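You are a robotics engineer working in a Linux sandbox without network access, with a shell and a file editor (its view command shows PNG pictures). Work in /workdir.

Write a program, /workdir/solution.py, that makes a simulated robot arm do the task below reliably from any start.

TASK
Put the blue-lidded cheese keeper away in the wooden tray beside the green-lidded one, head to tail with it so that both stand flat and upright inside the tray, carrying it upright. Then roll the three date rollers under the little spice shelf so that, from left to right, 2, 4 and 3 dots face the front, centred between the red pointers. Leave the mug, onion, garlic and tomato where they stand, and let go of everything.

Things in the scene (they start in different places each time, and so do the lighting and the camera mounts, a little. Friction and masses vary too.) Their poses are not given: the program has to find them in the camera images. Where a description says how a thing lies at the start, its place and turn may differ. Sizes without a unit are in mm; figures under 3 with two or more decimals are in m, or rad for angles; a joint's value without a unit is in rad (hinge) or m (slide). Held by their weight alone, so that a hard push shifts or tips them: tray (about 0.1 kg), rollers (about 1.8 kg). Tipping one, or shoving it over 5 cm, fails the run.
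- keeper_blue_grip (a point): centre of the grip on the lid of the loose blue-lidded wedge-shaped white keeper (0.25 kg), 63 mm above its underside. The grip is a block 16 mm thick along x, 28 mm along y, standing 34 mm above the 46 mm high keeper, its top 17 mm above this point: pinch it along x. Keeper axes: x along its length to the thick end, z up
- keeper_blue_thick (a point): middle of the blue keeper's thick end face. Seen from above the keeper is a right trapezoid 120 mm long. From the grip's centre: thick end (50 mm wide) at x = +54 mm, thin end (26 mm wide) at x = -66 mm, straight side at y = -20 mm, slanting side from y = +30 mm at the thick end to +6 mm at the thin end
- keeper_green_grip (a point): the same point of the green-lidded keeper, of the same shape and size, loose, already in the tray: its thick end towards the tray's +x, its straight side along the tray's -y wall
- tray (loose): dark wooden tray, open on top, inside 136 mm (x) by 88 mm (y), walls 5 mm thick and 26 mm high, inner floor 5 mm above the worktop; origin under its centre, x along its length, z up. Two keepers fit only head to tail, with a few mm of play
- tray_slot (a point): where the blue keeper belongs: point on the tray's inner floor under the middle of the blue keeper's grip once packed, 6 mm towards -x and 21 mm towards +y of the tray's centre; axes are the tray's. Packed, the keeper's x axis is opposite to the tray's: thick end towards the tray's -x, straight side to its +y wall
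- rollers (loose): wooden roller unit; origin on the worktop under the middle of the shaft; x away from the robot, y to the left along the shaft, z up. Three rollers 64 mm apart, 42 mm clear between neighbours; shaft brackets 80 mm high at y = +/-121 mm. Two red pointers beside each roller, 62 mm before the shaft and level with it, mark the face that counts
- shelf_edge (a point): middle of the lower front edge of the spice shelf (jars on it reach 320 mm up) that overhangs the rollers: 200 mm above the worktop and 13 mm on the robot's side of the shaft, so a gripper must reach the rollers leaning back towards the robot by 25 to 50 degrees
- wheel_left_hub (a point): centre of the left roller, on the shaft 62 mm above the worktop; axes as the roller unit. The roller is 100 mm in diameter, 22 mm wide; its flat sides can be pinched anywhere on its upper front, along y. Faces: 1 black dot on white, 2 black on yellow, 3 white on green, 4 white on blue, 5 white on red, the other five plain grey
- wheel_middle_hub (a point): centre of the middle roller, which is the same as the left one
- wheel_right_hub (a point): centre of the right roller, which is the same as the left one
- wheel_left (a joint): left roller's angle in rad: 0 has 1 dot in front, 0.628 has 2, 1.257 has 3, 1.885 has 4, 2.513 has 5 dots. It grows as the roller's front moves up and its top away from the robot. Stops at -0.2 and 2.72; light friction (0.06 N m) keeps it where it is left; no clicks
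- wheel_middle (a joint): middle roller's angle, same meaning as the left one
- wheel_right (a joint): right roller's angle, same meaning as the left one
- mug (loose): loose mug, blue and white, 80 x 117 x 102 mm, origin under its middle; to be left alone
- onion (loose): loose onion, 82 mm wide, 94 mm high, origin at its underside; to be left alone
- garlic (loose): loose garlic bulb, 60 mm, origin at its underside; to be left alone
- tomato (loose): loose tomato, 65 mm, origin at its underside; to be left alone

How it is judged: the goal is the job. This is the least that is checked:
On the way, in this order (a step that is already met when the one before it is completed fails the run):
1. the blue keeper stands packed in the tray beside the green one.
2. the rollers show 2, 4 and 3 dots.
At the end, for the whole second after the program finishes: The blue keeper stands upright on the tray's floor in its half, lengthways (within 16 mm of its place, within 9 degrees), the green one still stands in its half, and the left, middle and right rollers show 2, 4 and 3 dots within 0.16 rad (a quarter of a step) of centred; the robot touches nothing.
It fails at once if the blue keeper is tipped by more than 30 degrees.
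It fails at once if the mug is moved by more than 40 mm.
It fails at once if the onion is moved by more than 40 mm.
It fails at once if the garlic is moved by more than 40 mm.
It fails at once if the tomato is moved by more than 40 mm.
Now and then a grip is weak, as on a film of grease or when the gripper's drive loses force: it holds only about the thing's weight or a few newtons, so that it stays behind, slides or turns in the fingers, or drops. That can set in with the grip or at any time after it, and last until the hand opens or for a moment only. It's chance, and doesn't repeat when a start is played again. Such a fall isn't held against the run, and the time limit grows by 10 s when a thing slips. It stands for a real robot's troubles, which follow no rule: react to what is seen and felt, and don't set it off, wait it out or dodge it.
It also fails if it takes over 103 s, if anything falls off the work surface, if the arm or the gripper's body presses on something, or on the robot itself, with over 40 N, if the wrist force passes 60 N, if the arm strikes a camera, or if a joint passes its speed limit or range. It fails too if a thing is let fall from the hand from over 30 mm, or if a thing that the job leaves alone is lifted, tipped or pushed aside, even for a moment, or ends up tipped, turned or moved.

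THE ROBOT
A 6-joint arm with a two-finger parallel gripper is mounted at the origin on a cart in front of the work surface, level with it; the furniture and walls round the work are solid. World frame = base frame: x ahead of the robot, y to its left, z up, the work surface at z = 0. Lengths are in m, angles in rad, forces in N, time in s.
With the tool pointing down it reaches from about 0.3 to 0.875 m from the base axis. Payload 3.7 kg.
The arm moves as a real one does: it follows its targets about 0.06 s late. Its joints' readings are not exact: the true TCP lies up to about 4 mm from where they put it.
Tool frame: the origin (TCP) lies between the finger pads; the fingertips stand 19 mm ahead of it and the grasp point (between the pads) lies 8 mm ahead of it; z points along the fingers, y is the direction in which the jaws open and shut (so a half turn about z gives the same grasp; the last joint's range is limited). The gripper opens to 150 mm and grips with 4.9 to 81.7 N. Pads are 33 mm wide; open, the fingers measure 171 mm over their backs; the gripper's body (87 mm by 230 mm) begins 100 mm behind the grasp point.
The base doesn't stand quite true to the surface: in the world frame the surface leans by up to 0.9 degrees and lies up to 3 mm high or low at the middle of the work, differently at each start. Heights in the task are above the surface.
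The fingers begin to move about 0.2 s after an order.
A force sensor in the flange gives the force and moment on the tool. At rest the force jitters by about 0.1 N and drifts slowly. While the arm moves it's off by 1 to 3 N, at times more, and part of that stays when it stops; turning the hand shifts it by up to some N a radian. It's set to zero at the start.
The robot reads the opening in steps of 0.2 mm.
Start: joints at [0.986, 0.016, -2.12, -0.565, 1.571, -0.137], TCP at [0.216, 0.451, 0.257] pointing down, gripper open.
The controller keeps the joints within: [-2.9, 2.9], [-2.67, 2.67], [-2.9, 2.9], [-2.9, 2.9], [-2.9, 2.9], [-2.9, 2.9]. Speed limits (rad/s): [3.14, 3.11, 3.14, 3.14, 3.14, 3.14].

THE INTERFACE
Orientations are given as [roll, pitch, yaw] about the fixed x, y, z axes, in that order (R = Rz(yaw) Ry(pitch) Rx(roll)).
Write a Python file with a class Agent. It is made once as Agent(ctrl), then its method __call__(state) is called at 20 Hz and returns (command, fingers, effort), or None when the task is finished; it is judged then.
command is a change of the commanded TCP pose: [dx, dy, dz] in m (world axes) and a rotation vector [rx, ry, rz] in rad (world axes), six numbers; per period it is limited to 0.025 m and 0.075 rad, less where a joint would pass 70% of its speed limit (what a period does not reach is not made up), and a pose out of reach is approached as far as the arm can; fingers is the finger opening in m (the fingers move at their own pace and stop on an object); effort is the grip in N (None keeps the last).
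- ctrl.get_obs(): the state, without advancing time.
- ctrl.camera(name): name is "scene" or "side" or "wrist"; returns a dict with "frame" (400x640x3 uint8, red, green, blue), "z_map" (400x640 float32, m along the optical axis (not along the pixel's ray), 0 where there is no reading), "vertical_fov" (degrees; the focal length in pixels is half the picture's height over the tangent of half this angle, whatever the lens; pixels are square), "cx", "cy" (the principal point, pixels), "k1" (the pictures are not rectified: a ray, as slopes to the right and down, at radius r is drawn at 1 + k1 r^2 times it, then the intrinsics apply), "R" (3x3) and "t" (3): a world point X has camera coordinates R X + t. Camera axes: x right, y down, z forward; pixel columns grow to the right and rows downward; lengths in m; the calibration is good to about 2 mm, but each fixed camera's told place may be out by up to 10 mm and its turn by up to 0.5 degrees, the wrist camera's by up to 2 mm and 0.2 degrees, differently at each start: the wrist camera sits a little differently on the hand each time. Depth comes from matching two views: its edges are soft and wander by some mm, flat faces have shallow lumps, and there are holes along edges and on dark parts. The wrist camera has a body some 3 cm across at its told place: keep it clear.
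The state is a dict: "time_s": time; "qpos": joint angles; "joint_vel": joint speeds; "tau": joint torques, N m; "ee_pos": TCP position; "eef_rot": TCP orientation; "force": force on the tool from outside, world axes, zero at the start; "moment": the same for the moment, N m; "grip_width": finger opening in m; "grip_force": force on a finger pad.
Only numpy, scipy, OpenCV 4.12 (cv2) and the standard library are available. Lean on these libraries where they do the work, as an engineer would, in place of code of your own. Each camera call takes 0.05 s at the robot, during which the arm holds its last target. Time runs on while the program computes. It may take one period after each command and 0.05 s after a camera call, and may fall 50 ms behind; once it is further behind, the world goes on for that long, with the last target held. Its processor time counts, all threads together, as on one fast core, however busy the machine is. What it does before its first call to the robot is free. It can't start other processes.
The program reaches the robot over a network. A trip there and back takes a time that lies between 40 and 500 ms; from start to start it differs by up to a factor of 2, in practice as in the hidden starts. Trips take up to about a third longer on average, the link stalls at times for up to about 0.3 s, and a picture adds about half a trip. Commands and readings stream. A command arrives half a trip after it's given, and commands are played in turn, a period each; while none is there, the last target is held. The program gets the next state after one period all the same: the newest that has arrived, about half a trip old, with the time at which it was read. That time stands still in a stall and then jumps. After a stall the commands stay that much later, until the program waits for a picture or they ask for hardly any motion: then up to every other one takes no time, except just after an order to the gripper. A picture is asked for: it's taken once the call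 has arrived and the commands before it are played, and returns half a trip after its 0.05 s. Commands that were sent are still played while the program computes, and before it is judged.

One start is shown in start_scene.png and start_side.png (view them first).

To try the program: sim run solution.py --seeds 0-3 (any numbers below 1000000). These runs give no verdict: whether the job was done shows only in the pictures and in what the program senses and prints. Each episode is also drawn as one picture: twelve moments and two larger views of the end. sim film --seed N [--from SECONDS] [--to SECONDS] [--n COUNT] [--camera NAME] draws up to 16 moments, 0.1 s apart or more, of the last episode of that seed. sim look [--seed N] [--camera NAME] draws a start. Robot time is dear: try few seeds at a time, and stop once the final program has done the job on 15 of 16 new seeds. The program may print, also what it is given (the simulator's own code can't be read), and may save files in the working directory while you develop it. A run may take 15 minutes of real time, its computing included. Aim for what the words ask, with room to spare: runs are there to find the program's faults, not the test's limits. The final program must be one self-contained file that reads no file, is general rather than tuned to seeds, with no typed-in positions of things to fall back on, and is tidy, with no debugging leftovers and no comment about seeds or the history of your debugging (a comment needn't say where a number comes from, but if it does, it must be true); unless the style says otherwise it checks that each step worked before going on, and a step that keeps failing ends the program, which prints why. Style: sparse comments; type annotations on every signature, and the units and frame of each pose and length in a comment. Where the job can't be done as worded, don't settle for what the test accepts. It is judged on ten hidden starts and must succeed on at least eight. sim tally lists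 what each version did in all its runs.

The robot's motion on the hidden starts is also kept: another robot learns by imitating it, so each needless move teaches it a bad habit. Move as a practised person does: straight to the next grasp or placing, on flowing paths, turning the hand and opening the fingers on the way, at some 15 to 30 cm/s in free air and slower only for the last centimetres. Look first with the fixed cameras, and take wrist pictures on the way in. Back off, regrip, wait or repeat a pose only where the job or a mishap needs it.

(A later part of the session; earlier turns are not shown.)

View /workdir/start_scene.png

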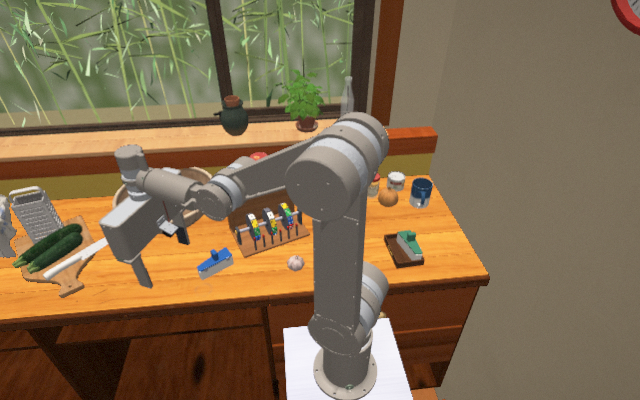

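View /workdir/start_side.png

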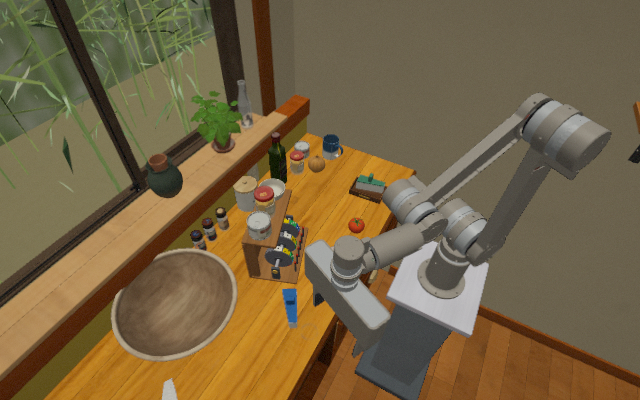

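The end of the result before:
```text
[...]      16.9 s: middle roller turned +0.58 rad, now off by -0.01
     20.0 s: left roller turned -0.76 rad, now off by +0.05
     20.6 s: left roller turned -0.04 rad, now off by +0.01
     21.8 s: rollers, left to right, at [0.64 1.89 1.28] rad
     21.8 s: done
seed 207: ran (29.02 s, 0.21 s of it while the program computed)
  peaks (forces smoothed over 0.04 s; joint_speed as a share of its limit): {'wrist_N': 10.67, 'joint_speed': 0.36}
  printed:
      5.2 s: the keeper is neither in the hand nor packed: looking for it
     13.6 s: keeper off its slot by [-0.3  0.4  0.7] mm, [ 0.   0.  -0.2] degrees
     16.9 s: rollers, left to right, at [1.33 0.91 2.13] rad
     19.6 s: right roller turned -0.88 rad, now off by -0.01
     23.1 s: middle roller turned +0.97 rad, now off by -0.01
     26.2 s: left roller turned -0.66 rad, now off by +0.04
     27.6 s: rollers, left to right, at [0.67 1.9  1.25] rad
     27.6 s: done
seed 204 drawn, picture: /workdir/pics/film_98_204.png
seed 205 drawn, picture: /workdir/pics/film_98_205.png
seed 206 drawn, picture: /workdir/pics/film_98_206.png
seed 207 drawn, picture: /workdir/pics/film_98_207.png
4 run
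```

```bash
cd /workdir && grep -n -i "effort\|GRIP_\|_N\b" solution.py | head -40; grep -n "def pick" -A60 solution.py | head -150
```

```bash
cd /workdir && sim run solution.py --seeds 208-211 2>&1 | tail -60
```

```text
50:GRIP_HEIGHT, GRIP_THICKNESS = 0.063, 0.016
53:GRIP_OUTLINE = np.array([[0.008, -0.014], [0.008, 0.014], [-0.008, 0.014], [-0.008, -0.014]])
54:GRIP_LEANS = np.radians([0, 8, -8, 15, -15, 20, 25, 30, 35])  # towards the straight side
57:KEEPER_EFFORT = 12.0  # N; light enough to give way if the keeper lands early
63:SLOT_IN_TRAY = np.array([-0.006, 0.021, TRAY_FLOOR + GRIP_HEIGHT, 0, 0, np.pi])
64:TRAY_FROM_GREEN = np.array([-0.006, 0.021, -TRAY_FLOOR - GRIP_HEIGHT, 0, 0, 0])  # keeper frame
87:ROLLER_EFFORT = 4.9  # N
204:KEEPER_BODY = prism(LID_OUTLINE, -GRIP_HEIGHT, LID_Z)  # keeper frame, m
325:LID_PARTS = (prism(LID_OUTLINE, LID_Z - LID_THICKNESS, LID_Z), prism(GRIP_OUTLINE, LID_Z, -LID_Z))
608:def grip_lean(unit: Array, keeper: Array, slot: Array) -> float:
611:    for lean in GRIP_LEANS:
675:        self.opening = float(self.state["grip_width"])  # m
676:        self.effort = KEEPER_EFFORT  # N
686:        yield change, self.opening, self.effort
716:            return abs(self.state["grip_width"] - width) < 0.004 and self.state["grip_force"] > 0.5
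718:        yield from self.hold(1.5, lambda: holding() or self.state["grip_width"] < width / 2)
724:            return self.state["grip_force"] < 0.3 and self.state["grip_width"] > GRIP_THICKNESS + 0.001
748:        inner = self.state["grip_width"] / 2
764:        self.grip_lean = 0.0  # of the hand on the keeper
838:        return bool(self.arm.state["grip_width"] < GRIP_THICKNESS / 2)
843:        arm.opening, arm.effort = OPENING, KEEPER_EFFORT
844:        grip = keeper_grip(grip_lean(self.unit, rough, self.rough_slot()))
855:        self.grip_lean = grip_lean(self.unit, keeper, self.rough_slot())
856:        hand = compose(keeper, keeper_grip(self.grip_lean))
867:        above = compose(slid(slot, z=CARRY_HEIGHT - TRAY_FLOOR), keeper_grip(self.grip_lean))
868:        short = turn_of(slot).apply([0, -0.045 - 0.1 * np.tan(self.grip_lean), 0])
869:        return self.clear_of_unit(above, short, loaded_points(self.grip_lean))
875:        route = round_unit(self.unit, [arm.pose, lifted], goal, loaded_points(self.grip_lean))
876:        held = yield from arm.await_grip(GRIP_THICKNESS)
887:            in_hand = relative(keeper_grip(self.grip_lean), np.zeros(6))
1006:        arm.effort = ROLLER_EFFORT
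1025:        return bool(self.arm.state["grip_width"] < ROLLER_WIDTH - 0.0012)
840:    def pick(self, rough: Array) -> Steps:
841-        """Starts to grip the keeper standing near a rough pose; returns whether it got there."""
842-        arm = self.arm
843-        arm.opening, arm.effort = OPENING, KEEPER_EFFORT
844-        grip = keeper_grip(grip_lean(self.unit, rough, self.rough_slot()))
845-        above = slid(compose(rough, grip), z=-LOOKOUT_HEIGHT)
846-        lookout = self.clear_of_unit(above, turn_of(above).apply([-0.035, 0, 0]))
847-        yield from arm.move(*round_unit(self.unit, [arm.pose], lookout))
848-        view = arm.look("wrist")
849-        keeper = measure_keeper(view, BLUE, rough, arm.fingers_in(view))
850-        if keeper is None:
851-            return False
852-        if np.cos(keeper[3]) * np.cos(keeper[4]) < np.cos(np.radians(35)):
853-            raise Failure("the blue keeper has fallen over")
854-        self.correct_unit(keeper)
855-        self.grip_lean = grip_lean(self.unit, keeper, self.rough_slot())
856-        hand = compose(keeper, keeper_grip(self.grip_lean))
857-        return not (yield from arm.move(slid(hand, z=-0.06), slid(hand, z=-0.025), hand,
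858-                                        slow=[(0.02, 0.09)], until=arm.bumped(15), then_shut=True))
859-
860-    def rough_slot(self) -> Array:
861-        """Pose for the blue keeper, going by the green one alone."""
862-        return compose(compose(self.green, TRAY_FROM_GREEN), SLOT_IN_TRAY)
863-
864-    def tray_lookout(self) -> Array:
865-        """Hand pose just short of the slot, from which the tray shows beyond the held keeper."""
866-        slot = self.rough_slot()
867-        above = compose(slid(slot, z=CARRY_HEIGHT - TRAY_FLOOR), keeper_grip(self.grip_lean))
868-        short = turn_of(slot).apply([0, -0.045 - 0.1 * np.tan(self.grip_lean), 0])
869-        return self.clear_of_unit(above, short, loaded_points(self.grip_lean))
870-
871-    def carry(self) -> Steps:
872-        """Lifts the keeper and brings it to the tray; returns whether it is still held."""
873-        arm, goal = self.arm, self.tray_lookout()
874-        lifted = shifted(arm.pose, UP * max(0.03, goal[2] + 0.005 - arm.pose[2]))
875-        route = round_unit(self.unit, [arm.pose, lifted], goal, loaded_points(self.grip_lean))
876-        held = yield from arm.await_grip(GRIP_THICKNESS)
877-        return held and not (yield from arm.move(*route, until=self.dropped))
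878-
879-    def place(self) -> Steps:
880-        """Lowers the held keeper into its slot; returns whether it stands there."""
881-        arm = self.arm
882-        for _ in range(TRIES):
883-            view = arm.look("wrist")
884-            hand, fingers = arm.hand_in(view), arm.fingers_in(view)
885-            if self.dropped():
886-                return False
887-            in_hand = relative(keeper_grip(self.grip_lean), np.zeros(6))
888-            blue = measure_keeper(view, BLUE, compose(hand, in_hand), fingers)
889-            if blue is None:
890-                continue
891-            hidden = fingers | view.covered_by(to_world(blue, KEEPER_BODY), 6)
892-            green = measure_keeper(view, GREEN, self.green, hidden)
893-            if green is None:
894-                continue
895-            self.green = green
896-            slot = free_slot(measure_tray(view, green, hidden), green)
897-            goal = shifted(compose(slot, relative(blue, hand)), -0.001 * UP)
898-            bumped = arm.bumped(7)
899-            stopped = yield from arm.move(
900-                shifted(goal, 0.065 * UP), shifted(goal, 0.03 * UP), goal, speed=0.16,
```

```text
seed 208: ran (25.92 s, 0.16 s of it while the program computed)
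  peaks (forces smoothed over 0.04 s; joint_speed as a share of its limit): {'wrist_N': 10.55, 'joint_speed': 0.47}
  printed:
      9.4 s: keeper off its slot by [0.2 0.5 0.2] mm, [0. 0. 0.] degrees
     12.5 s: rollers, left to right, at [1.64 1.32 1.77] rad
     14.8 s: right roller turned -0.47 rad, now off by +0.04
     18.0 s: middle roller turned +0.58 rad, now off by +0.01
     21.4 s: left roller turned -0.91 rad, now off by +0.10
     23.2 s: left roller turned -0.11 rad, now off by -0.01
     24.5 s: rollers, left to right, at [0.61 1.9  1.3 ] rad
     24.5 s: done
seed 209: ran (22.43 s, 0.11 s of it while the program computed)
  peaks (forces smoothed over 0.04 s; joint_speed as a share of its limit): {'wrist_N': 8.96, 'joint_speed': 0.34}
  printed:
      8.2 s: keeper off its slot by [ 0.3 -0.1  0.6] mm, [ 0.  0. -0.] degrees
     10.7 s: rollers, left to right, at [1.38 1.29 1.84] rad
     12.8 s: right roller turned -0.52 rad, now off by +0.06
     13.5 s: right roller turned -0.03 rad, now off by +0.03
     16.3 s: middle roller turned +0.59 rad, now off by -0.00
     19.4 s: left roller turned -0.69 rad, now off by +0.06
     19.9 s: left roller turned -0.06 rad, now off by +0.00
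     21.1 s: rollers, left to right, at [0.63 1.9  1.28] rad
     21.1 s: done
seed 210: ran (23.49 s, 0.06 s of it while the program computed)
  peaks (forces smoothed over 0.04 s; joint_speed as a share of its limit): {'wrist_N': 8.91, 'joint_speed': 0.42}
  printed:
      8.7 s: keeper off its slot by [ 0.9 -0.2  0. ] mm, [ 0.   0.  -0.1] degrees
     11.8 s: rollers, left to right, at [1.17 1.26 1.97] rad
     14.1 s: right roller turned -0.69 rad, now off by +0.02
     17.1 s: middle roller turned +0.63 rad, now off by +0.00
     20.1 s: left roller turned -0.49 rad, now off by +0.05
     20.7 s: left roller turned -0.04 rad, now off by +0.01
     22.1 s: rollers, left to right, at [0.65 1.9  1.29] rad
     22.1 s: done
seed 211: ran (22.76 s, 0.17 s of it while the program computed)
  peaks (forces smoothed over 0.04 s; joint_speed as a share of its limit): {'wrist_N': 9.38, 'joint_speed': 0.43}
  printed:
      9.3 s: keeper off its slot by [ 0.5 -0.2  0.3] mm, [0. 0. 0.] degrees
     12.0 s: rollers, left to right, at [1.35 1.4  1.88] rad
     14.3 s: right roller turned -0.60 rad, now off by +0.02
     17.1 s: middle roller turned +0.49 rad, now off by +0.01
     20.1 s: left roller turned -0.68 rad, now off by +0.04
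     21.4 s: rollers, left to right, at [0.67 1.9  1.29] rad
     21.4 s: done
seed 208 drawn, picture: /workdir/pics/film_102_208.png
seed 209 drawn, picture: /workdir/pics/film_102_209.png
seed 210 drawn, picture: /workdir/pics/film_102_210.png
seed 211 drawn, picture: /workdir/pics/film_102_211.png
4 run
```

```bash
cd /workdir && sim run solution.py --seeds 212-215 2>&1 | tail -60; sim tally | tail -15
```

```text
seed 212: ran (25.4 s, 0.12 s of it while the program computed)
  peaks (forces smoothed over 0.04 s; joint_speed as a share of its limit): {'wrist_N': 7.44, 'joint_speed': 0.36}
  printed:
      4.0 s: the keeper is neither in the hand nor packed: looking for it
     11.7 s: keeper off its slot by [-1.1 -0.   0. ] mm, [ 0.  0. -0.] degrees
     14.3 s: rollers, left to right, at [1.53 1.14 2.16] rad
     17.0 s: right roller turned -0.93 rad, now off by -0.02
     19.8 s: middle roller turned +0.74 rad, now off by -0.01
     22.9 s: left roller turned -0.90 rad, now off by +0.00
     24.1 s: rollers, left to right, at [0.63 1.88 1.24] rad
     24.1 s: done
seed 213: ran (23.72 s, 0.05 s of it while the program computed)
  peaks (forces smoothed over 0.04 s; joint_speed as a share of its limit): {'wrist_N': 9.23, 'joint_speed': 0.43}
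  printed:
      8.9 s: keeper off its slot by [-0.4  0.1  0.2] mm, [0.  0.  0.1] degrees
     11.8 s: rollers, left to right, at [1.28 1.31 2.18] rad
     14.6 s: right roller turned -0.93 rad, now off by -0.01
     17.5 s: middle roller turned +0.59 rad, now off by +0.01
     20.5 s: left roller turned -0.59 rad, now off by +0.06
     21.1 s: left roller turned -0.05 rad, now off by +0.01
     22.3 s: rollers, left to right, at [0.64 1.9  1.25] rad
     22.3 s: done
seed 214: ran (25.89 s, 0.11 s of it while the program computed)
  peaks (forces smoothed over 0.04 s; joint_speed as a share of its limit): {'wrist_N': 7.66, 'joint_speed': 0.37}
  printed:
      4.0 s: the keeper is neither in the hand nor packed: looking for it
     11.9 s: keeper off its slot by [0.  0.5 0.5] mm, [0.  0.  0.1] degrees
     14.5 s: rollers, left to right, at [1.61 1.01 1.88] rad
     16.9 s: right roller turned -0.59 rad, now off by +0.03
     20.0 s: middle roller turned +0.86 rad, now off by -0.01
     23.3 s: left roller turned -0.95 rad, now off by +0.03
     24.6 s: rollers, left to right, at [0.66 1.88 1.28] rad
     24.6 s: done
seed 215: ran (1.96 s, 0.06 s of it while the program computed)
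  peaks (forces smoothed over 0.04 s; joint_speed as a share of its limit): {'wrist_N': 0.03, 'joint_speed': 0.0}
  printed:
      0.6 s: giving up: the shelf leaves no room for the hand at the keeper or at the tray
seed 212 drawn, picture: /workdir/pics/film_106_212.png
seed 213 drawn, picture: /workdir/pics/film_106_213.png
seed 214 drawn, picture: /workdir/pics/film_106_214.png
4 run
versions 1-7: 22 runs
version 8, run_ex.py: 2 runs, on seeds 3-4; peak wrist force 8 N, highest fall 0 mm, largest shift of a thing to be left alone 0 mm
version 9, dev.py: 6 runs, on seeds 7-12; peak wrist force 9 N, highest fall 0 mm, largest shift of a thing to be left alone 0 mm
version 10, dev.py: 4 runs, on seeds 10,12-14; peak wrist force 10 N, highest fall 0 mm, largest shift of a thing to be left alone 0 mm
version 11, dev.py: 4 runs, on seeds 12,15-17; peak wrist force 33 N, highest fall 0 mm, largest shift of a thing to be left alone 0 mm
version 12, dev_inj.py: 2 runs, on seeds 18-19; peak wrist force 10 N, highest fall 4 mm, largest shift of a thing to be left alone 0 mm
version 13, dev.py: 2 runs, on seeds 15,17; peak wrist force 9 N, highest fall 0 mm, largest shift of a thing to be left alone 0 mm
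version 14, dev_sv.py: 36 runs, on seeds 100-135; peak wrist force 0 N, highest fall 0 mm, largest shift of a thing to be left alone 0 mm
version 15, dev_inj.py: 2 runs, on seeds 20-21; peak wrist force 52 N, highest fall 0 mm, largest shift of a thing to be left alone 0 mm
version 16, dev_sv2.py: 4 runs, on seeds 107,120,123,128; peak wrist force 0 N, highest fall 0 mm, largest shift of a thing to be left alone 0 mm
version 17, dev.py: 4 runs, on seeds 107,120,123,128; peak wrist force 9 N, highest fall 0 mm, largest shift of a thing to be left alone 0 mm
version 18, dev.py: 2 runs, on seeds 107,128; peak wrist force 10 N, highest fall 0 mm, largest shift of a thing to be left alone 0 mm
version 19, solution.py as it stands: 16 runs, on seeds 200-215; peak wrist force 11 N, highest fall 0 mm, largest shift of a thing to be left alone 0 mm
```

```bash
cd /workdir && sim look --seed 215 --camera scene; sim look --seed 215 --camera side; sed -n 545,625p solution.py; sed -n 755,840p solution.py
```

```text
picture: /workdir/pics/look_2.png
picture: /workdir/pics/look_3.png
    """Hand poses one period apart along a curve, from rest to rest.

    `speed` is in m/s; each (length in m, speed in m/s) of `slow` applies to the path's end.
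    """
    acceleration, turn_rate, joint_rate = 0.8, 1.15, 1.5  # m/s^2, rad/s, rad/s
    moves = np.diff(curve, axis=0)
    steps = np.max([np.linalg.norm(moves[:, :3], axis=1),
                    np.linalg.norm(moves[:, 3:], axis=1) * speed / turn_rate,
                    np.abs(np.diff(arm_folds(curve), axis=0)).max(1) * speed / joint_rate], 0) + 1e-9
    along = np.r_[0, np.cumsum(steps)]
    bend = np.linalg.norm(np.diff(moves[:, :3] / steps[:, None], axis=0), axis=1) / steps[1:]
    limit = np.r_[0, np.minimum(speed, np.sqrt(1.5 * acceleration / (bend + 1e-9))), 0]
    for length, end_speed in slow:
        limit = np.where(along[-1] - along < length, np.minimum(limit, end_speed), limit)
    limit = np.sqrt((limit**2 + 2 * acceleration * np.abs(along[:, None] - along)).min(1))
    times = np.r_[0, np.cumsum(2 * steps / (limit[1:] + limit[:-1]))]
    ticks = np.arange(np.ceil(times[-1] / PERIOD) + 1) * PERIOD
    progress = gaussian_filter1d(np.interp(ticks, times, along), 0.7, mode="nearest")[1:]
    progress[-1] = along[-1]
    return np.column_stack([np.interp(progress, along, column) for column in curve.T])


def round_unit(unit: Array, lead: Sequence[Array], goal: Array,
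               points: Array = HAND_POINTS) -> list[Array]:
    """Hand poses that continue those in `lead` to the goal, passing in front of the shelf.

    Three corners are moved off the straight line just enough to keep the tool-frame points (m)
    clear of the shelf and the arm from folding too far.
    """
    lead, goal = np.array([unwound(pose) for pose in lead]), unwound(goal)
    ends = np.array([lead[0], goal])
    straight = lead[-1] + np.outer([0.2, 0.5, 0.8], goal - lead[-1])
    weights = spline_weights(len(lead) + 4, 32)
    from_ends = np.linalg.norm((weights @ np.vstack([lead, straight, goal]))[:, None, :2]
                               - ends[:, :2], axis=2)
    wanted_gaps = np.minimum(SHELF_GAP, (0.8 * unit_gaps(unit, ends, points) + 0.1 * from_ends).min(1))
    wanted_margin = min(0.02, fold_margins(ends).min())

    def route_of(change: Array) -> Array:
        offsets = change.reshape(3, 4)  # x, y, z in m, and a share of the turn
        corners = straight + np.c_[offsets[:, :3], np.outer(offsets[:, 3], (goal - lead[-1])[3:])]
        return np.vstack([lead, corners, goal])

    def faults(change: Array) -> Array:
        curve = weights @ route_of(change)
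        offsets = np.pad(change.reshape(3, 4), ((1, 1), (0, 0))) * [1, 1, 3, 0.2]
        return np.r_[25 * np.maximum(wanted_gaps - unit_gaps(unit, curve, points), 0),
                     8 * np.maximum(wanted_margin - fold_margins(curve), 0),
                     np.diff(offsets, axis=0).ravel()]

    if faults(np.zeros(12)).max() == 0:
        return list(route_of(np.zeros(12))[1:])
    front = np.maximum(to_local(unit, straight[:, :3])[:, 0] + 0.15, 0)
    guess = np.c_[np.outer(front, turn_of(unit).apply([-1, 0, 0])[:2]), np.full((3, 2), 0.005)]
    bounds = np.tile([[-0.4, -0.4, 0, -0.5], [0.4, 0.4, 0.12, 0.6]], 3)
    route = route_of(least_squares(faults, guess.ravel(), bounds=bounds, ftol=0.01, max_nfev=25,
                                   x_scale=np.tile([1, 1, 1, 5], 3)).x)
    curve = spline(route, 80)
    if unit_gaps(unit, curve, points).min() <= 0 or fold_margins(curve).min() < -0.06:
        raise Failure("the hand has no clear way past the spice shelf")
    return list(route[1:])


def grip_lean(unit: Array, keeper: Array, slot: Array) -> float:
    """Least lean of the hand that clears the shelf at the keeper's pose and at the slot's."""
    best, best_gap = None, 0.0
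    for lean in GRIP_LEANS:
        grip = keeper_grip(lean)
        hands = [shifted(compose(place, grip), UP * rise)
                 for place in (keeper, slot) for rise in np.linspace(0, CARRY_HEIGHT, 5)]
        hands = np.array([*hands, slid(hands[0], z=-LOOKOUT_HEIGHT)])
        gap = unit_gaps(unit, hands).min()
        if gap > best_gap and fold_margins(hands).min() > -0.03:
            best, best_gap = float(lean), gap
            if gap >= SHELF_GAP:
                break
    if best is None:
        raise Failure("the shelf leaves no room for the hand at the keeper or at the tray")
    return best



# ---------------------------------------------------------------- the job

class Agent:
    def __init__(self, ctrl: Any) -> None:
        self.arm = Arm(ctrl)
        self.unit = np.zeros(6)  # pose of the roller frame
        self.green = np.zeros(6)  # pose of the green keeper
        self.landmark: Array | None = None  # pose of the blue keeper as the side camera saw it
        self.grip_lean = 0.0  # of the hand on the keeper
        self.lean = 0.0  # of the hand at the rollers
        self.pinch_radius = PINCH_RADIUS  # m from the shaft
        self.jaw_offset = 0.0  # m along tool y, of the wrist camera against the fingers
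        self.steps = self.run()

    def __call__(self, state: dict[str, Any]) -> Command | None:
        self.arm.state = state
        return next(self.steps, None)

    def say(self, text: str) -> None:
        print(f"{self.arm.state['time_s']:5.1f} s: {text}")

    def run(self) -> Steps:
        try:
            keeper = self.survey()
            yield from self.pack_keeper(keeper)
            yield from self.set_rollers()
        except Failure as reason:
            self.say(f"giving up: {reason}")

    def survey(self) -> Array:
        """Finds the rollers and the green keeper; returns the blue keeper's rough pose."""
        for _ in range(TRIES):
            side, scene = self.arm.look("side"), self.arm.look("scene")
            unit, green = find_unit(side), find_green([side, scene])
            if unit is not None and green is not None:
                self.unit, self.green = unit, green
                fits = [keeper_candidates(view, BLUE) for view in (side, scene, self.arm.learn_mount())]
                self.landmark = best_keeper(fits[0], 0.003)
                keeper = best_keeper(sum(fits, []))
                if keeper is not None:
                    return keeper
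        raise Failure("the cameras do not show the rollers and both keepers")

    def relocate_keeper(self) -> Array:
        """Rough pose of the blue keeper after a mishap."""
        for _ in range(2):
            views = [self.arm.look(camera) for camera in ("wrist", "side", "scene")]
            keeper = best_keeper([fit for view in views for fit in keeper_candidates(view, BLUE)])
            if keeper is not None:
                return keeper
        raise Failure("no camera shows the blue keeper standing")

    def correct_unit(self, keeper: Array) -> None:
        """Takes the side camera's error, as seen at the keeper's true pose, out of the unit's."""
        if self.landmark is not None and np.linalg.norm(keeper[:3] - self.landmark[:3]) < 0.03:
            self.unit = shifted(self.unit, keeper[:3] - self.landmark[:3])
        self.landmark = None

    def clear_of_unit(self, hand: Array, offset: Array, points: Array = HAND_POINTS) -> Array:
        """Hand pose moved by as much of an offset (world axes, m) as shelf and arm allow."""
        options = np.array([shifted(hand, share * offset) for share in (1, 0.75, 0.5, 0.25)])
        free = (unit_gaps(self.unit, options, points) > SHELF_GAP) & (fold_margins(options) > 0)
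        return options[free.argmax()] if free.any() else hand

    # The keeper

    def pack_keeper(self, keeper: Array) -> Steps:
        """Takes the blue keeper from its rough pose to the tray, starting over if it is lost."""
        arm = self.arm
        for _ in range(TRIES):
            at_tray = (yield from self.pick(keeper)) and (yield from self.carry())
            if at_tray and (yield from self.place()):
                return
            self.say("the keeper is neither in the hand nor packed: looking for it")
            yield from arm.release()
            rise = self.green[2] + CARRY_HEIGHT - arm.pose[2]
            if rise > 0.02:
                yield from arm.move(shifted(arm.pose, UP * rise))
            keeper = self.relocate_keeper()
        raise Failure("the blue keeper could not be packed")

    def dropped(self) -> bool:
        return bool(self.arm.state["grip_width"] < GRIP_THICKNESS / 2)

    def pick(self, rough: Array) -> Steps:
```

View /workdir/pics/look_2.png

View /workdir/pics/look_3.png

```bash
cd /workdir && sed -n 1,115p solution.py; sed -n 175,545p solution.py; cat wrap.py
```

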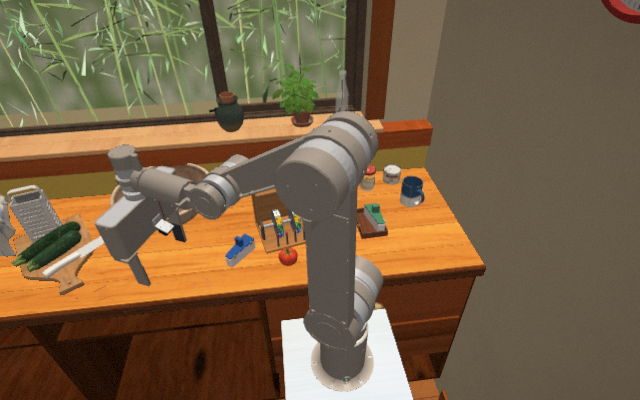

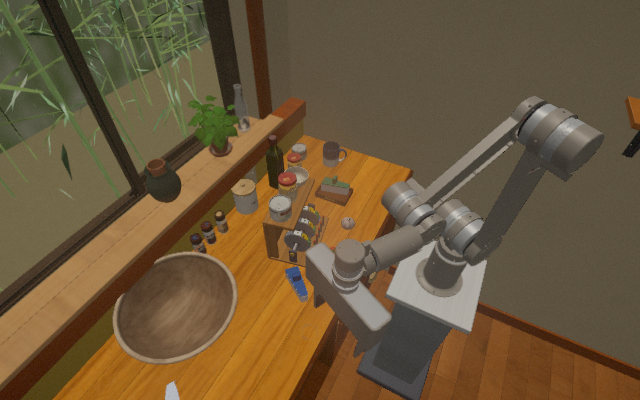

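```text
"""Pack the blue cheese keeper into the tray, then set the date rollers to 2, 4 and 3 dots.

Lengths are in m and angles in rad. A pose is [x, y, z, roll, pitch, yaw] in the world
frame unless its comment says otherwise; a hand pose is the pose of the TCP.
"""
from collections.abc import Callable, Generator, Sequence
from functools import lru_cache
from itertools import product
from typing import Any

import cv2
import numpy as np
from scipy.interpolate import BSpline
from scipy.ndimage import gaussian_filter1d, minimum_filter1d
from scipy.optimize import least_squares
from scipy.spatial.transform import Rotation

cv2.setNumThreads(1)

Array = np.ndarray
Command = tuple[Array, float, float]
Steps = Generator[Command, None, Any]
Condition = Callable[[], bool]
Colour = tuple[int, int, int]  # lowest and highest OpenCV hue, least saturation

PERIOD = 0.05  # s
UP = np.array([0.0, 0.0, 1.0])
TRIES = 4

# Arm dimensions, m.
SHOULDER_HEIGHT, SIDE_OFFSET = 0.2746, 0.0682
UPPER_ARM, FOREARM, WRIST_LINK, TOOL_LENGTH = 0.4156, 0.3268, 0.2126, 0.2578
MAX_ELBOW_FOLD = 2.83  # rad at joint 3
MAX_WRIST_FOLD = 2.56  # rad at joint 4; much further and the wrist meets the forearm

# Tool frame, m.
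GRASP_AHEAD, TIP_AHEAD = 0.008, 0.019
PAD_HALF_WIDTH, FINGER_THICKNESS = 0.0165, 0.0105
BODY_HALF_WIDTH, BODY_HALF_LENGTH, BODY_START = 0.0435, 0.115, -0.092
HAND_POINTS = np.array([
    *product((-BODY_HALF_WIDTH, BODY_HALF_WIDTH), np.linspace(-1, 1, 9) * BODY_HALF_LENGTH,
             (BODY_START, -0.13, -0.17)),
    *product((-0.015, 0.015), (-BODY_HALF_LENGTH, BODY_HALF_LENGTH), (BODY_START, -0.13, -0.17)),
    *product((0.085,), (-0.015, 0.015), (-0.175, -0.2)),  # wrist camera
    *product((-PAD_HALF_WIDTH, PAD_HALF_WIDTH), (-0.035, 0.035), (TIP_AHEAD,))])
OPENING = 0.046
SHELF_GAP = 0.025  # kept to the shelf in passing

# Keeper frame: origin at the centre of the grip, x to the thick end, z up; m.
GRIP_HEIGHT, GRIP_THICKNESS = 0.063, 0.016
LID_Z, LID_THICKNESS = -0.017, 0.004
LID_OUTLINE = np.array([[0.054, -0.020], [0.054, 0.030], [-0.066, 0.006], [-0.066, -0.020]])
GRIP_OUTLINE = np.array([[0.008, -0.014], [0.008, 0.014], [-0.008, 0.014], [-0.008, -0.014]])
GRIP_LEANS = np.radians([0, 8, -8, 15, -15, 20, 25, 30, 35])  # towards the straight side
LOOKOUT_HEIGHT = 0.09  # of the hand above its grip, for the last picture
CARRY_HEIGHT = 0.10  # underside above the worktop
KEEPER_EFFORT = 12.0  # N; light enough to give way if the keeper lands early
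BLUE, GREEN = (98, 140, 55), (30, 92, 40)

# Tray frame: origin on the worktop under its centre; m.
TRAY_FLOOR, TRAY_RIM, TRAY_WALL = 0.005, 0.026, 0.005
TRAY_INSIDE = np.array([0.068, 0.044])  # half sizes
SLOT_IN_TRAY = np.array([-0.006, 0.021, TRAY_FLOOR + GRIP_HEIGHT, 0, 0, np.pi])
TRAY_FROM_GREEN = np.array([-0.006, 0.021, -TRAY_FLOOR - GRIP_HEIGHT, 0, 0, 0])  # keeper frame

# Roller frame: origin at the middle hub, x away from the robot, y along the shaft; m.
# An elevation is an angle about the shaft, from the roller's front upwards.
HUB_HEIGHT = 0.062
ROLLER_NAMES = ("right", "middle", "left")
ROLLER_Y = np.array([-0.064, 0.0, 0.064])
ROLLER_RADIUS, ROLLER_WIDTH = 0.051, 0.022
FACE_STEP, FACE_HALF_ANGLE = np.pi / 5, 0.27
FACE_COLOURS = ((20, 32, 135), (33, 92, 70), (95, 140, 45), (168, 180, 100))  # 2 to 5 dots
WORKTOP, SHELF_WOOD = (9, 28, 140), (5, 22, 80)
TARGET_ANGLES = (np.array([3, 4, 2]) - 1) * FACE_STEP
SHELF_FRONT, SHELF_UNDERSIDE, SHELF_TOP, SHELF_HALF_LENGTH = -0.013, 0.138, 0.151, 0.130
UNIT_BOXES = np.array([  # opposite corners
    [[SHELF_FRONT, -0.131, SHELF_UNDERSIDE], [0.11, 0.131, 0.175]],  # shelf board
    [[0.002, -0.123, SHELF_TOP], [0.11, 0.123, 0.258]],  # jars
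    [[0.055, -0.131, -HUB_HEIGHT], [0.11, 0.131, SHELF_UNDERSIDE]],  # back and posts
    [[-0.052, -0.076, -HUB_HEIGHT], [0.055, 0.076, 0.052]],  # rollers
    [[-0.066, -0.131, -HUB_HEIGHT], [0.055, 0.131, 0.018]]])  # pointers and brackets

# Shelf and arm leave the hand little room to turn with a roller, so the pads twist on it.
# A shallow, light pinch lets them do so with little drag on the unit.
PINCH_RADIUS = 0.044  # m, shaft to fingertips
ROLLER_EFFORT = 4.9  # N
FOLLOW_UP, FOLLOW_DOWN = 0.89, 0.78  # roller's turn per turn of the fingertips about the shaft
PRESS_IN, SPIRAL = 0.0025, 0.006  # m and m/rad inwards on the way down, to hold the unit down
LOWEST_PINCH, HIGHEST_PINCH = np.radians([23, 92])  # clear of the pointers and of the shelf
LEANS = np.radians([29, 28, 27, 26])
TURN_TOLERANCE, FINAL_TOLERANCE = 0.05, 0.08  # rad


class Failure(Exception):
    """A step that cannot be completed."""


# ---------------------------------------------------------------- geometry

def wrap(angle: Any) -> Any:
    return (angle + np.pi) % (2 * np.pi) - np.pi


def turn_of(pose: Array) -> Rotation:
    return Rotation.from_euler("xyz", pose[..., 3:])


def to_world(pose: Array, local: Any) -> Array:
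    """Points in the frame of `pose` -> world frame, m."""
    return np.asarray(local, float) @ turn_of(pose).as_matrix().T + pose[:3]


def to_local(pose: Array, world: Array) -> Array:
    """World points -> frame of `pose`, m."""
    wrist = hands[:, :3] - TOOL_LENGTH * axis
    distance = np.hypot(wrist[:, 0], wrist[:, 1])
    bearing = np.arctan2(wrist[:, 1], wrist[:, 0]) - np.arcsin(SIDE_OFFSET / distance)
    outward = axis[:, 0] * np.cos(bearing) + axis[:, 1] * np.sin(bearing)
    link = np.pi / 2 - np.arctan2(outward, -axis[:, 2])
    reach = np.sqrt(distance**2 - SIDE_OFFSET**2) - WRIST_LINK * np.sin(link)
    rise = wrist[:, 2] - SHOULDER_HEIGHT - WRIST_LINK * np.cos(link)
    elbow = np.arccos(np.clip((reach**2 + rise**2 - UPPER_ARM**2 - FOREARM**2)
                              / (2 * UPPER_ARM * FOREARM), -1, 1))
    shoulder = np.arctan2(reach, rise) - np.arctan2(FOREARM * np.sin(elbow),
                                                    UPPER_ARM + FOREARM * np.cos(elbow))
    return np.c_[shoulder, elbow, shoulder + elbow - link]


def fold_margins(hands: Array) -> Array:
    """How much further (rad) the elbow and wrist may fold at each of some hand poses."""
    return ([MAX_ELBOW_FOLD, MAX_WRIST_FOLD] - arm_folds(hands)[:, 1:]).min(1)


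def unit_gaps(unit: Array, hands: Array, points: Array = HAND_POINTS) -> Array:
    """Signed distance (m) from tool-frame points to the rollers and shelf, at each hand pose."""
    world = turn_of(hands).as_matrix() @ points.T + hands[:, :3, None]
    local = turn_of(unit).as_matrix().T @ (world - unit[:3, None])
    low, high = UNIT_BOXES.transpose(1, 0, 2)[:, :, None, :, None]
    beyond = np.maximum(low - local, local - high)
    distances = np.linalg.norm(np.maximum(beyond, 0), axis=2) + np.minimum(beyond.max(2), 0)
    return distances.min((0, 2))


KEEPER_BODY = prism(LID_OUTLINE, -GRIP_HEIGHT, LID_Z)  # keeper frame, m


def keeper_grip(lean: float) -> Array:
    """Hand pose in the keeper frame, leaning about the jaws' axis, the pads clear of the lid."""
    height = 0.001 + 0.7 * PAD_HALF_WIDTH * abs(np.sin(lean))
    return slid(np.array([0, 0, height, np.pi, -lean, np.pi / 2]), z=-GRASP_AHEAD)


def loaded_points(lean: float) -> Array:
    """Points on the hand and on the keeper it holds; tool frame, m."""
    return np.vstack([HAND_POINTS, to_local(keeper_grip(lean), KEEPER_BODY)])


# ---------------------------------------------------------------- perception

@lru_cache
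def pixel_rays(focal: float, cx: float, cy: float, k1: float, shape: tuple[int, int]) -> Array:
    """Ray of each pixel in the camera frame, scaled to unit depth."""
    rows, cols = np.indices(shape, np.float32)
    x, y = (cols - cx) / focal, (rows - cy) / focal
    drawn, scale = x * x + y * y, np.float32(1.0)
    for _ in range(5):
        scale = 1 / (1 + k1 * drawn * scale * scale)
    return np.dstack([x * scale, y * scale, np.ones_like(x)])


class View:
    """One picture, with the world point (m) and height over the worktop (m) of each pixel."""

    def __init__(self, shot: dict[str, Any]) -> None:
        self.depth = shot["z_map"]
        self.valid = self.depth > 0
        self.hsv = cv2.cvtColor(shot["frame"], cv2.COLOR_RGB2HSV)
        self.R, self.t, self.k1 = np.asarray(shot["R"]), np.asarray(shot["t"]), float(shot["k1"])
        self.eye = -self.R.T @ self.t
        self.pose = np.r_[self.eye, Rotation.from_matrix(self.R.T).as_euler("xyz")]
        self.centre = float(shot["cx"]), float(shot["cy"])
        self.focal = float(len(self.depth) / 2 / np.tan(np.radians(shot["vertical_fov"]) / 2))
        self.rays = pixel_rays(self.focal, *self.centre, self.k1, self.depth.shape)
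        self.points = cv2.transform(self.rays * self.depth[..., None], np.c_[self.R.T, self.eye])
        bare = (self.coloured(WORKTOP) & self.valid & (np.abs(self.points[..., 2]) < 0.03))
        sample = self.points[::5, ::5][bare[::5, ::5]].astype(float)
        self.plane = fit_plane(sample, (0.01, 0.005, 0.003)) if len(sample) > 100 else np.zeros(3)
        self.height = cv2.transform(self.points, np.r_[-self.plane[:2], 1, -self.plane[2]][None])
        self.wood_value = float(np.median(self.hsv[..., 2][bare])) if bare.any() else 0.0

    def worktop(self, point: Array) -> float:
        """World z of the worktop under a world point, m."""
        return float(self.plane[:2] @ point[:2] + self.plane[2])

    def coloured(self, colour: Colour) -> Array:
        low, high, saturation = colour
        return cv2.inRange(self.hsv, (low, saturation, 25), (high, 255, 255)) > 0

    def dark_wood(self) -> Array:
        return cv2.inRange(self.hsv, (0, 50, 0), (24, 255, int(0.62 * self.wood_value))) > 0

    def project(self, world: Array) -> tuple[Array, Array]:
        """World points (m) -> pixel (column, row) and depth (m)."""
        camera = world @ self.R.T + self.t
        slope = camera[..., :2] / camera[..., 2:]
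        drawn = slope * (1 + self.k1 * np.minimum((slope**2).sum(-1, keepdims=True), 1.5))
        return self.centre + self.focal * drawn, camera[..., 2]

    def covered_by(self, corners: Array, margin: int = 0) -> Array:
        """Mask of a convex body (world corners, m), grown by a margin in pixels."""
        hull = cv2.convexHull(np.int32(np.round(self.project(corners)[0])))
        mask = cv2.fillConvexPoly(np.zeros(self.depth.shape, np.uint8), hull, 1)
        return cv2.polylines(mask, [hull], True, 1, 2 * margin + 1) > 0

    def outside(self, corners: Array, pixels: Array) -> Array:
        """Signed distance (px) of pixels from the outline of a convex body (world corners, m)."""
        camera = corners @ self.R.T + self.t
        slopes = camera[:, :2] / camera[:, 2:]
        hull = slopes[cv2.convexHull(np.float32(slopes), returnPoints=False)[:, 0]]
        edges = np.roll(hull, -1, 0) - hull
        normals = edges[:, ::-1] * [1, -1] / np.linalg.norm(edges, axis=1, keepdims=True)
        seen = self.rays[pixels[:, 1], pixels[:, 0], :2]
        return self.focal * (seen @ normals.T - (normals * hull).sum(1)).max(1)


def morph(mask: Array, operation: int, size: int) -> Array:
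    return cv2.morphologyEx(mask.astype(np.uint8), operation, np.ones((size, size), np.uint8)) > 0


def blobs(mask: Array, min_area: int) -> list[Array]:
    """Connected parts of a mask, largest first."""
    _, labels, stats, _ = cv2.connectedComponentsWithStats(mask.astype(np.uint8))
    areas = stats[1:, cv2.CC_STAT_AREA]
    return [labels == i + 1 for i in np.argsort(-areas)[:12] if areas[i] >= min_area]


def outline_pixels(mask: Array, hidden: Array | None = None) -> Array:
    """(column, row) along a mask's outer edges, except at the border and in hidden parts."""
    contours, _ = cv2.findContours(mask.astype(np.uint8), cv2.RETR_EXTERNAL, cv2.CHAIN_APPROX_NONE)
    pixels = np.vstack([np.empty((0, 1, 2), int), *contours])[:, 0]
    pixels = pixels[((pixels > 1) & (pixels < np.array(mask.shape[::-1]) - 2)).all(1)]
    return pixels if hidden is None else pixels[~hidden[pixels[:, 1], pixels[:, 0]]]


def fit_outline(view: View, pixels: Array, guess: Array, parts: Sequence[Array],
                losses: Sequence[str] = ("soft_l1", "cauchy")) -> tuple[Array, Array]:
    """Slides and turns a pose in its own plane until its convex parts (m) match the pixels.

    Returns the pose and each pixel's mismatch in m.
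    """
    axes = turn_of(guess).as_matrix()

    def misfit(change: Array) -> Array:
        turn = axes @ cv2.Rodrigues(UP * change[2])[0]
        origin = guess[:3] + axes[:, :2] @ change[:2]
        return np.min([view.outside(part @ turn.T + origin, pixels) for part in parts], 0) + 0.5

    change = np.zeros(3)
    for loss in losses:
        change = least_squares(misfit, change, loss=loss, x_scale=[1, 1, 25], ftol=1e-3, max_nfev=20).x
    pixel_size = np.linalg.norm(guess[:3] - view.eye) / view.focal
    return compose(guess, upright([*change[:2], 0], change[2])), np.abs(misfit(change)) * pixel_size


LID_PARTS = (prism(LID_OUTLINE, LID_Z - LID_THICKNESS, LID_Z), prism(GRIP_OUTLINE, LID_Z, -LID_Z))


def keeper_candidates(view: View, colour: Colour) -> list[tuple[Array, float]]:
    """Possible poses of a standing keeper with this lid colour, each with its mismatch in m.

    A lid seen only in part counts as a worse match.
    """
    found = []
    for blob in blobs(view.coloured(colour), 60):
        points, heights = view.points[blob & view.valid], view.height[blob & view.valid]
        if len(points) < 50 or not 0.03 < np.median(heights) < 0.12:
            continue
        lid = points[np.abs(heights - np.median(heights)) < 0.015].astype(float)
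        if len(lid) < 25:
            continue
        middle = np.median(lid, axis=0)
        variances, axes = np.linalg.eigh(np.cov(lid[:, :2].T))
        if not 0.02 < np.sqrt(variances[1]) < 0.05:
            continue
        yaw, pixels = np.arctan2(axes[1, 1], axes[0, 1]), outline_pixels(blob)
        if len(pixels) < 20:
            continue
        for flip in (0, np.pi):
            guess = upright(middle - LID_Z * UP, yaw + flip)
            pose, mismatch = fit_outline(view, pixels, guess, LID_PARTS, ["soft_l1"])
            whole = cv2.contourArea(np.float32(view.project(to_world(pose, KEEPER_BODY[4:]))[0]))
            found.append((pose, mismatch.mean() + 0.006 * max(0.0, 0.85 - blob.sum() / whole)))
    return found


def best_keeper(candidates: Sequence[tuple[Array, float]], limit: float = 0.007) -> Array | None:
    """Pose of the best match, if its mismatch is under the limit (m)."""
    pose, mismatch = min(candidates, key=lambda fit: fit[1], default=(None, np.inf))
    return pose if mismatch < limit else None


def find_green(views: Sequence[View]) -> Array | None:
    """Pose of the green keeper, which has the tray's empty half on its slanting side."""
    candidates = []
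    for view in views:
        dark = view.points[view.dark_wood() & view.valid & (np.abs(view.height) < 0.035)]
        for pose, mismatch in keeper_candidates(view, GREEN):
            local = to_local(pose, dark)
            across = local[(np.abs(local[:, :2]) < 0.075).all(1), 1]
            if len(across) > 20 and across.mean() > 0:
                candidates.append((pose, mismatch))
    return best_keeper(candidates)


def measure_keeper(view: View, colour: Colour, guess: Array, hidden: Array) -> Array | None:
    """Accurate pose, tilt included, of a keeper seen from close by near a guessed pose."""
    mask = np.zeros_like(hidden)
    for blob in blobs(morph(view.coloured(colour), cv2.MORPH_OPEN, 3), 150):
        local = to_local(guess, view.points[blob & view.valid][::5])
        if len(local) and (np.abs(np.median(local, axis=0)) < [0.08, 0.045, 0.06]).all():
            mask |= blob
    local = to_local(guess, view.points[morph(mask, cv2.MORPH_ERODE, 9) & view.valid & ~hidden])
    local = local[np.abs(local[:, 0]) > 0.016]
    if len(local) < 200:
        return None
    plane = fit_plane(local, (0.02, 0.008, 0.004, 0.002))
    tilt = np.arctan([plane[1], -plane[0]])
    tilt[np.abs(tilt) < np.radians(4)] = 0.0  # within the depth noise on so small a face
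    middle = np.r_[np.median(local[:, :2], axis=0), 1.0]
    lift = plane @ middle - np.tan(tilt) @ [middle[1], -middle[0]]
    lid = compose(guess, [0, 0, lift, *tilt, 0])
    # Where glare bleaches the lid, the colour ends but the flat surface goes on.
    normal = turn_of(lid).apply(UP)
    level = np.abs(cv2.transform(view.points, np.r_[normal, -normal @ lid[:3]][None])) < 0.003
    bleached = morph(morph(level & ~mask, cv2.MORPH_ERODE, 5), cv2.MORPH_DILATE, 11)
    pixels = outline_pixels(mask, hidden | bleached)[::2]
    if len(pixels) < 50:
        return None
    pose, mismatch = fit_outline(view, pixels, slid(lid, z=-LID_Z), LID_PARTS)
    end_for_end = fit_outline(view, pixels, compose(pose, upright([-0.012, 0, 0], np.pi)), LID_PARTS)[1]
    fits = np.median(mismatch) < 0.0012 and mismatch.mean() < 1.5 * end_for_end.mean()
    return pose if fits else None


def measure_tray(view: View, green: Array, hidden: Array) -> Array:
    """Pose of the tray from its dark outline or, if that is unclear, from the green keeper."""
    guess = compose(green, TRAY_FROM_GREEN)
    box = prism(rectangle(TRAY_INSIDE + TRAY_WALL), 0.0, TRAY_RIM)
    near = view.covered_by(to_world(guess, box), 14)
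    keeper = view.covered_by(to_world(green, KEEPER_BODY), 2)
    parts = blobs(morph(view.dark_wood() & near | keeper, cv2.MORPH_OPEN, 3), 2000)
    pixels = outline_pixels(parts[0], hidden | keeper) if parts else []
    if len(pixels) < 120:
        return guess
    pose, mismatch = fit_outline(view, pixels, guess, [box])
    plausible = (np.abs(relative(guess, pose)) < [0.009, 0.005, 1, 1, 1, 0.06]).all()
    return pose if plausible and np.percentile(mismatch, 65) < 0.0012 else guess


def free_slot(tray: Array, green: Array) -> Array:
    """Pose for the blue keeper, midway between the green one and the tray's wall."""
    other = relative(tray, green)
    slot = SLOT_IN_TRAY + [0, 0, 0, 0, 0, other[5] / 2]
    thick, thin = to_world(other, np.c_[LID_OUTLINE[1:3], [0, 0]])[:, :2]
    slope = (thick[1] - thin[1]) / (thick[0] - thin[0])
    corners = to_world(slot, np.c_[LID_OUTLINE, np.zeros(4)])
    to_wall = TRAY_INSIDE[1] - corners[:, 1].max()
    to_green = (corners[:, 1] - thin[1] - slope * (corners[:, 0] - thin[0])).min()
    return compose(tray, slot + [0, (to_wall - to_green) / 2, 0, 0, 0, 0])


def find_unit(view: View) -> Array | None:
    """Rough pose of the roller frame, from the front edge and left end of the shelf."""
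    faces = view.points[(view.coloured(FACE_COLOURS[0]) | view.coloured(FACE_COLOURS[1]))
                        & view.valid & (np.abs(view.height - HUB_HEIGHT - 0.02) < 0.04)]
    board = (view.coloured(SHELF_WOOD) & view.valid
             & (np.abs(view.height - HUB_HEIGHT - SHELF_TOP) < 0.012))
    yaws = np.radians(np.arange(-45, 45.1, 0.5))
    rounding = 0.004  # m; the board's top ends this far short of its front
    best, best_votes = None, 5
    for blob in blobs(morph(board, cv2.MORPH_CLOSE, 3), 150):
        points = view.points[blob & board][:, :2].astype(float)
        points = points[::len(points) // 800 + 1]
        ahead = points @ np.array([np.cos(yaws), np.sin(yaws)])
        fronts = np.percentile(ahead, 1.5, axis=0)
        i = np.argmax(gaussian_filter1d((ahead < fronts + 0.008).mean(0), 2))
        right, left = np.percentile(points @ [-np.sin(yaws[i]), np.cos(yaws[i])], [1, 99])
        if not 1.0 < (left - right) / SHELF_HALF_LENGTH < 2.4:
            continue
        hub = to_world(upright(np.zeros(3), yaws[i]),
                       [fronts[i] - rounding - SHELF_FRONT, left - SHELF_HALF_LENGTH, 0])
        pose = upright(hub + UP * (view.worktop(hub) + HUB_HEIGHT), yaws[i])
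        votes = (np.abs(to_local(pose, faces)) < [0.08, 0.11, 0.08]).all(1).sum()
        if votes > best_votes:
            best, best_votes = pose, votes
    return best


def measure_unit(view: View, guess: Array, hidden: Array) -> Array | None:
    """Pose of the roller frame that puts the three discs on the depth picture."""
    steps = cv2.morphologyEx(view.depth, cv2.MORPH_GRADIENT, np.ones((3, 3), np.uint8))
    usable = view.valid & (steps < 0.012) & ~hidden
    local = to_local(guess, view.points[::3, ::3][usable[::3, ::3]])
    local = local[(np.hypot(local[:, 0], local[:, 2]) < 0.075) & (np.abs(local[:, 1]) < 0.1)
                  & (local[:, 2] > -0.03)]
    if len(local) < 150:
        return None

    def misfit(change: Array) -> Array:
        x, y, z = ((local - change[:3]) @ cv2.Rodrigues(UP * change[3])[0]).T
        radial = np.hypot(x, z) - ROLLER_RADIUS
        axial = np.abs(y[:, None] - ROLLER_Y).min(1) - ROLLER_WIDTH / 2
        return np.maximum(radial, axial)

    starts = [np.array([x, y, 0, 0]) for x in (-0.012, 0, 0.012) for y in np.arange(-4, 5) * 0.006]
    change = min(starts, key=lambda start: np.minimum(np.abs(misfit(start)), 0.01).sum())
    for scale in (0.003, 0.001):
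        fit = least_squares(misfit, change, loss="cauchy", f_scale=scale, x_scale=[1, 1, 1, 15],
                            ftol=1e-4, max_nfev=20)
        change = fit.x
    if np.median(np.abs(fit.fun)) > 0.0025:
        return None
    return compose(guess, upright(change[:3], change[3]))


def read_roller(view: View, unit: Array, index: int) -> float | None:
    """A roller's joint angle, by matching the colours along its rim to the row of faces."""
    elevations = np.arange(-0.3, 2.5, 0.01)
    normals = np.c_[-np.cos(elevations), np.zeros_like(elevations), np.sin(elevations)]
    lanes = np.outer(ROLLER_Y[index] + np.linspace(-0.007, 0.007, 7), [0, 1, 0])
    local = ROLLER_RADIUS * normals[:, None] + lanes
    pixels, depths = view.project(to_world(unit, local))
    pixels = np.float32(pixels)
    hue, saturation, value = cv2.split(cv2.remap(view.hsv, pixels, None, cv2.INTER_NEAREST))
    seen_depths = cv2.remap(view.depth, pixels, None, cv2.INTER_NEAREST)
    sight = to_local(unit, view.eye) - local
    facing = (sight * normals[:, None]).sum(-1) / np.linalg.norm(sight, axis=-1)
    weights = np.where((facing > 0.25) & (np.abs(seen_depths - depths) < 0.012), facing, 0.0)
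    if weights.sum() < 200:
        return None
    labels = np.zeros(hue.shape, int)  # 0 stands for white and grey alike
    hue = np.where(hue < 5, 175, hue)
    for face, (low, high, least) in enumerate(FACE_COLOURS, 1):
        labels[(hue >= low) & (hue <= high) & (saturation > least) & (value > 40)] = face
    votes = np.array([(weights * (labels == face)).sum(1) for face in range(len(FACE_COLOURS) + 1)])
    angles = np.arange(-0.25, 2.8, 0.005)
    offsets = angles[:, None] - elevations
    faces = np.round(offsets / FACE_STEP).astype(int)
    painted = (np.abs(offsets - faces * FACE_STEP) < FACE_HALF_ANGLE) & (faces <= len(FACE_COLOURS))
    expected = np.where(painted, np.maximum(faces, 0), 0)
    match = votes[expected, np.arange(len(elevations))].sum(1) / weights.sum()
    # Shading hides the white face's brightness, but not the step down at its upper edge.
    shade = np.log(np.median(value, axis=1) + 1.0)
    clear = minimum_filter1d((weights > 0).any(1).astype(int), 17)
    edge = -clear * gaussian_filter1d(shade, 4, order=1)
    score = gaussian_filter1d(match, 3) + 3 * np.interp(angles + FACE_HALF_ANGLE, elevations, edge)
    best = score.argmax()
    return float(angles[best]) if match[best] > 0.65 else None


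def finger_offset(view: View, hand: Array) -> float:
    """Where the wrist camera sees the middle between the open fingers along tool y, m."""
    local = to_local(hand, view.points[view.valid & (view.depth < 0.2)][::3])
    sides = local[(np.abs(local - [PAD_HALF_WIDTH, 0, -0.065]) < [0.005, 0.05, 0.012]).all(1), 1]
    if min((sides > 0).sum(), (sides < 0).sum()) < 30:
        return 0.0
    return float(np.median(sides[sides > 0]) + np.median(sides[sides < 0])) / 2


# ---------------------------------------------------------------- motion

def spline_weights(corners: int, count: int) -> Array:
    """Weights that blend the corners of a route into evenly spaced samples of a smooth curve."""
    degree = min(2, corners - 1)
    knots = np.r_[np.zeros(degree), np.linspace(0, 1, corners - degree + 1), np.ones(degree)]
    return BSpline(knots, np.eye(corners), degree)(np.linspace(0, 1, count))


def spline(poses: Sequence[Array], count: int) -> Array:
    """Hand poses along a curve from the first pose to the last that rounds the corners between."""
    return spline_weights(len(poses), count) @ np.array([unwound(pose) for pose in poses])


def timed(curve: Array, speed: float, slow: Sequence[tuple[float, float]] = ()) -> Array:
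    """Hand poses one period apart along a curve, from rest to rest.

import pickle as _p
_A=Agent
class _C:
    def __init__(s,c): s.c=c; s.shots=[]
    def get_obs(s): return s.c.get_obs()
    def camera(s,n):
        r=s.c.camera(n); s.shots.append((n,r,s.c.get_obs())); return r
class Agent(_A):
    def __init__(s,c):
        s.cc=_C(c); s.log=[]; s.txt=[]; super().__init__(s.cc)
    def say(s,t): s.txt.append(t); super().say(t)
    def __call__(s,st):
        try: c=super().__call__(st)
        except Exception:
            import traceback; print(traceback.format_exc()); c=None
        s.log.append((dict(st),s.arm.pose.copy(),s.arm.opening,s.unit.copy()))
        if c is None:
            key=round(s.cc.shots[0][1]['t'][0]*1e5)
            q=np.array([l[0]['qpos'] for l in s.log])
            print('key',key,'unit',s.unit.round(3),'shift',(relative([l[3] for l in s.log if l[0]['time_s']>next((h[2]['time_s'] for h in s.cc.shots if h[2]['qpos'][3]<-1.6),0)][0],s.unit)[[0,1,5]]*1e3).round(1),'green',s.green.round(3),'griplean',round(np.degrees(s.grip_lean)),'lean',round(np.degrees(s.lean),1),'qmin',q.min(0).round(2),'pics',len(s.cc.shots))
            _p.dump((s.log,s.cc.shots,s.txt),open('/workdir/d/r_%d.pkl'%key,'wb'))
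        return c
```

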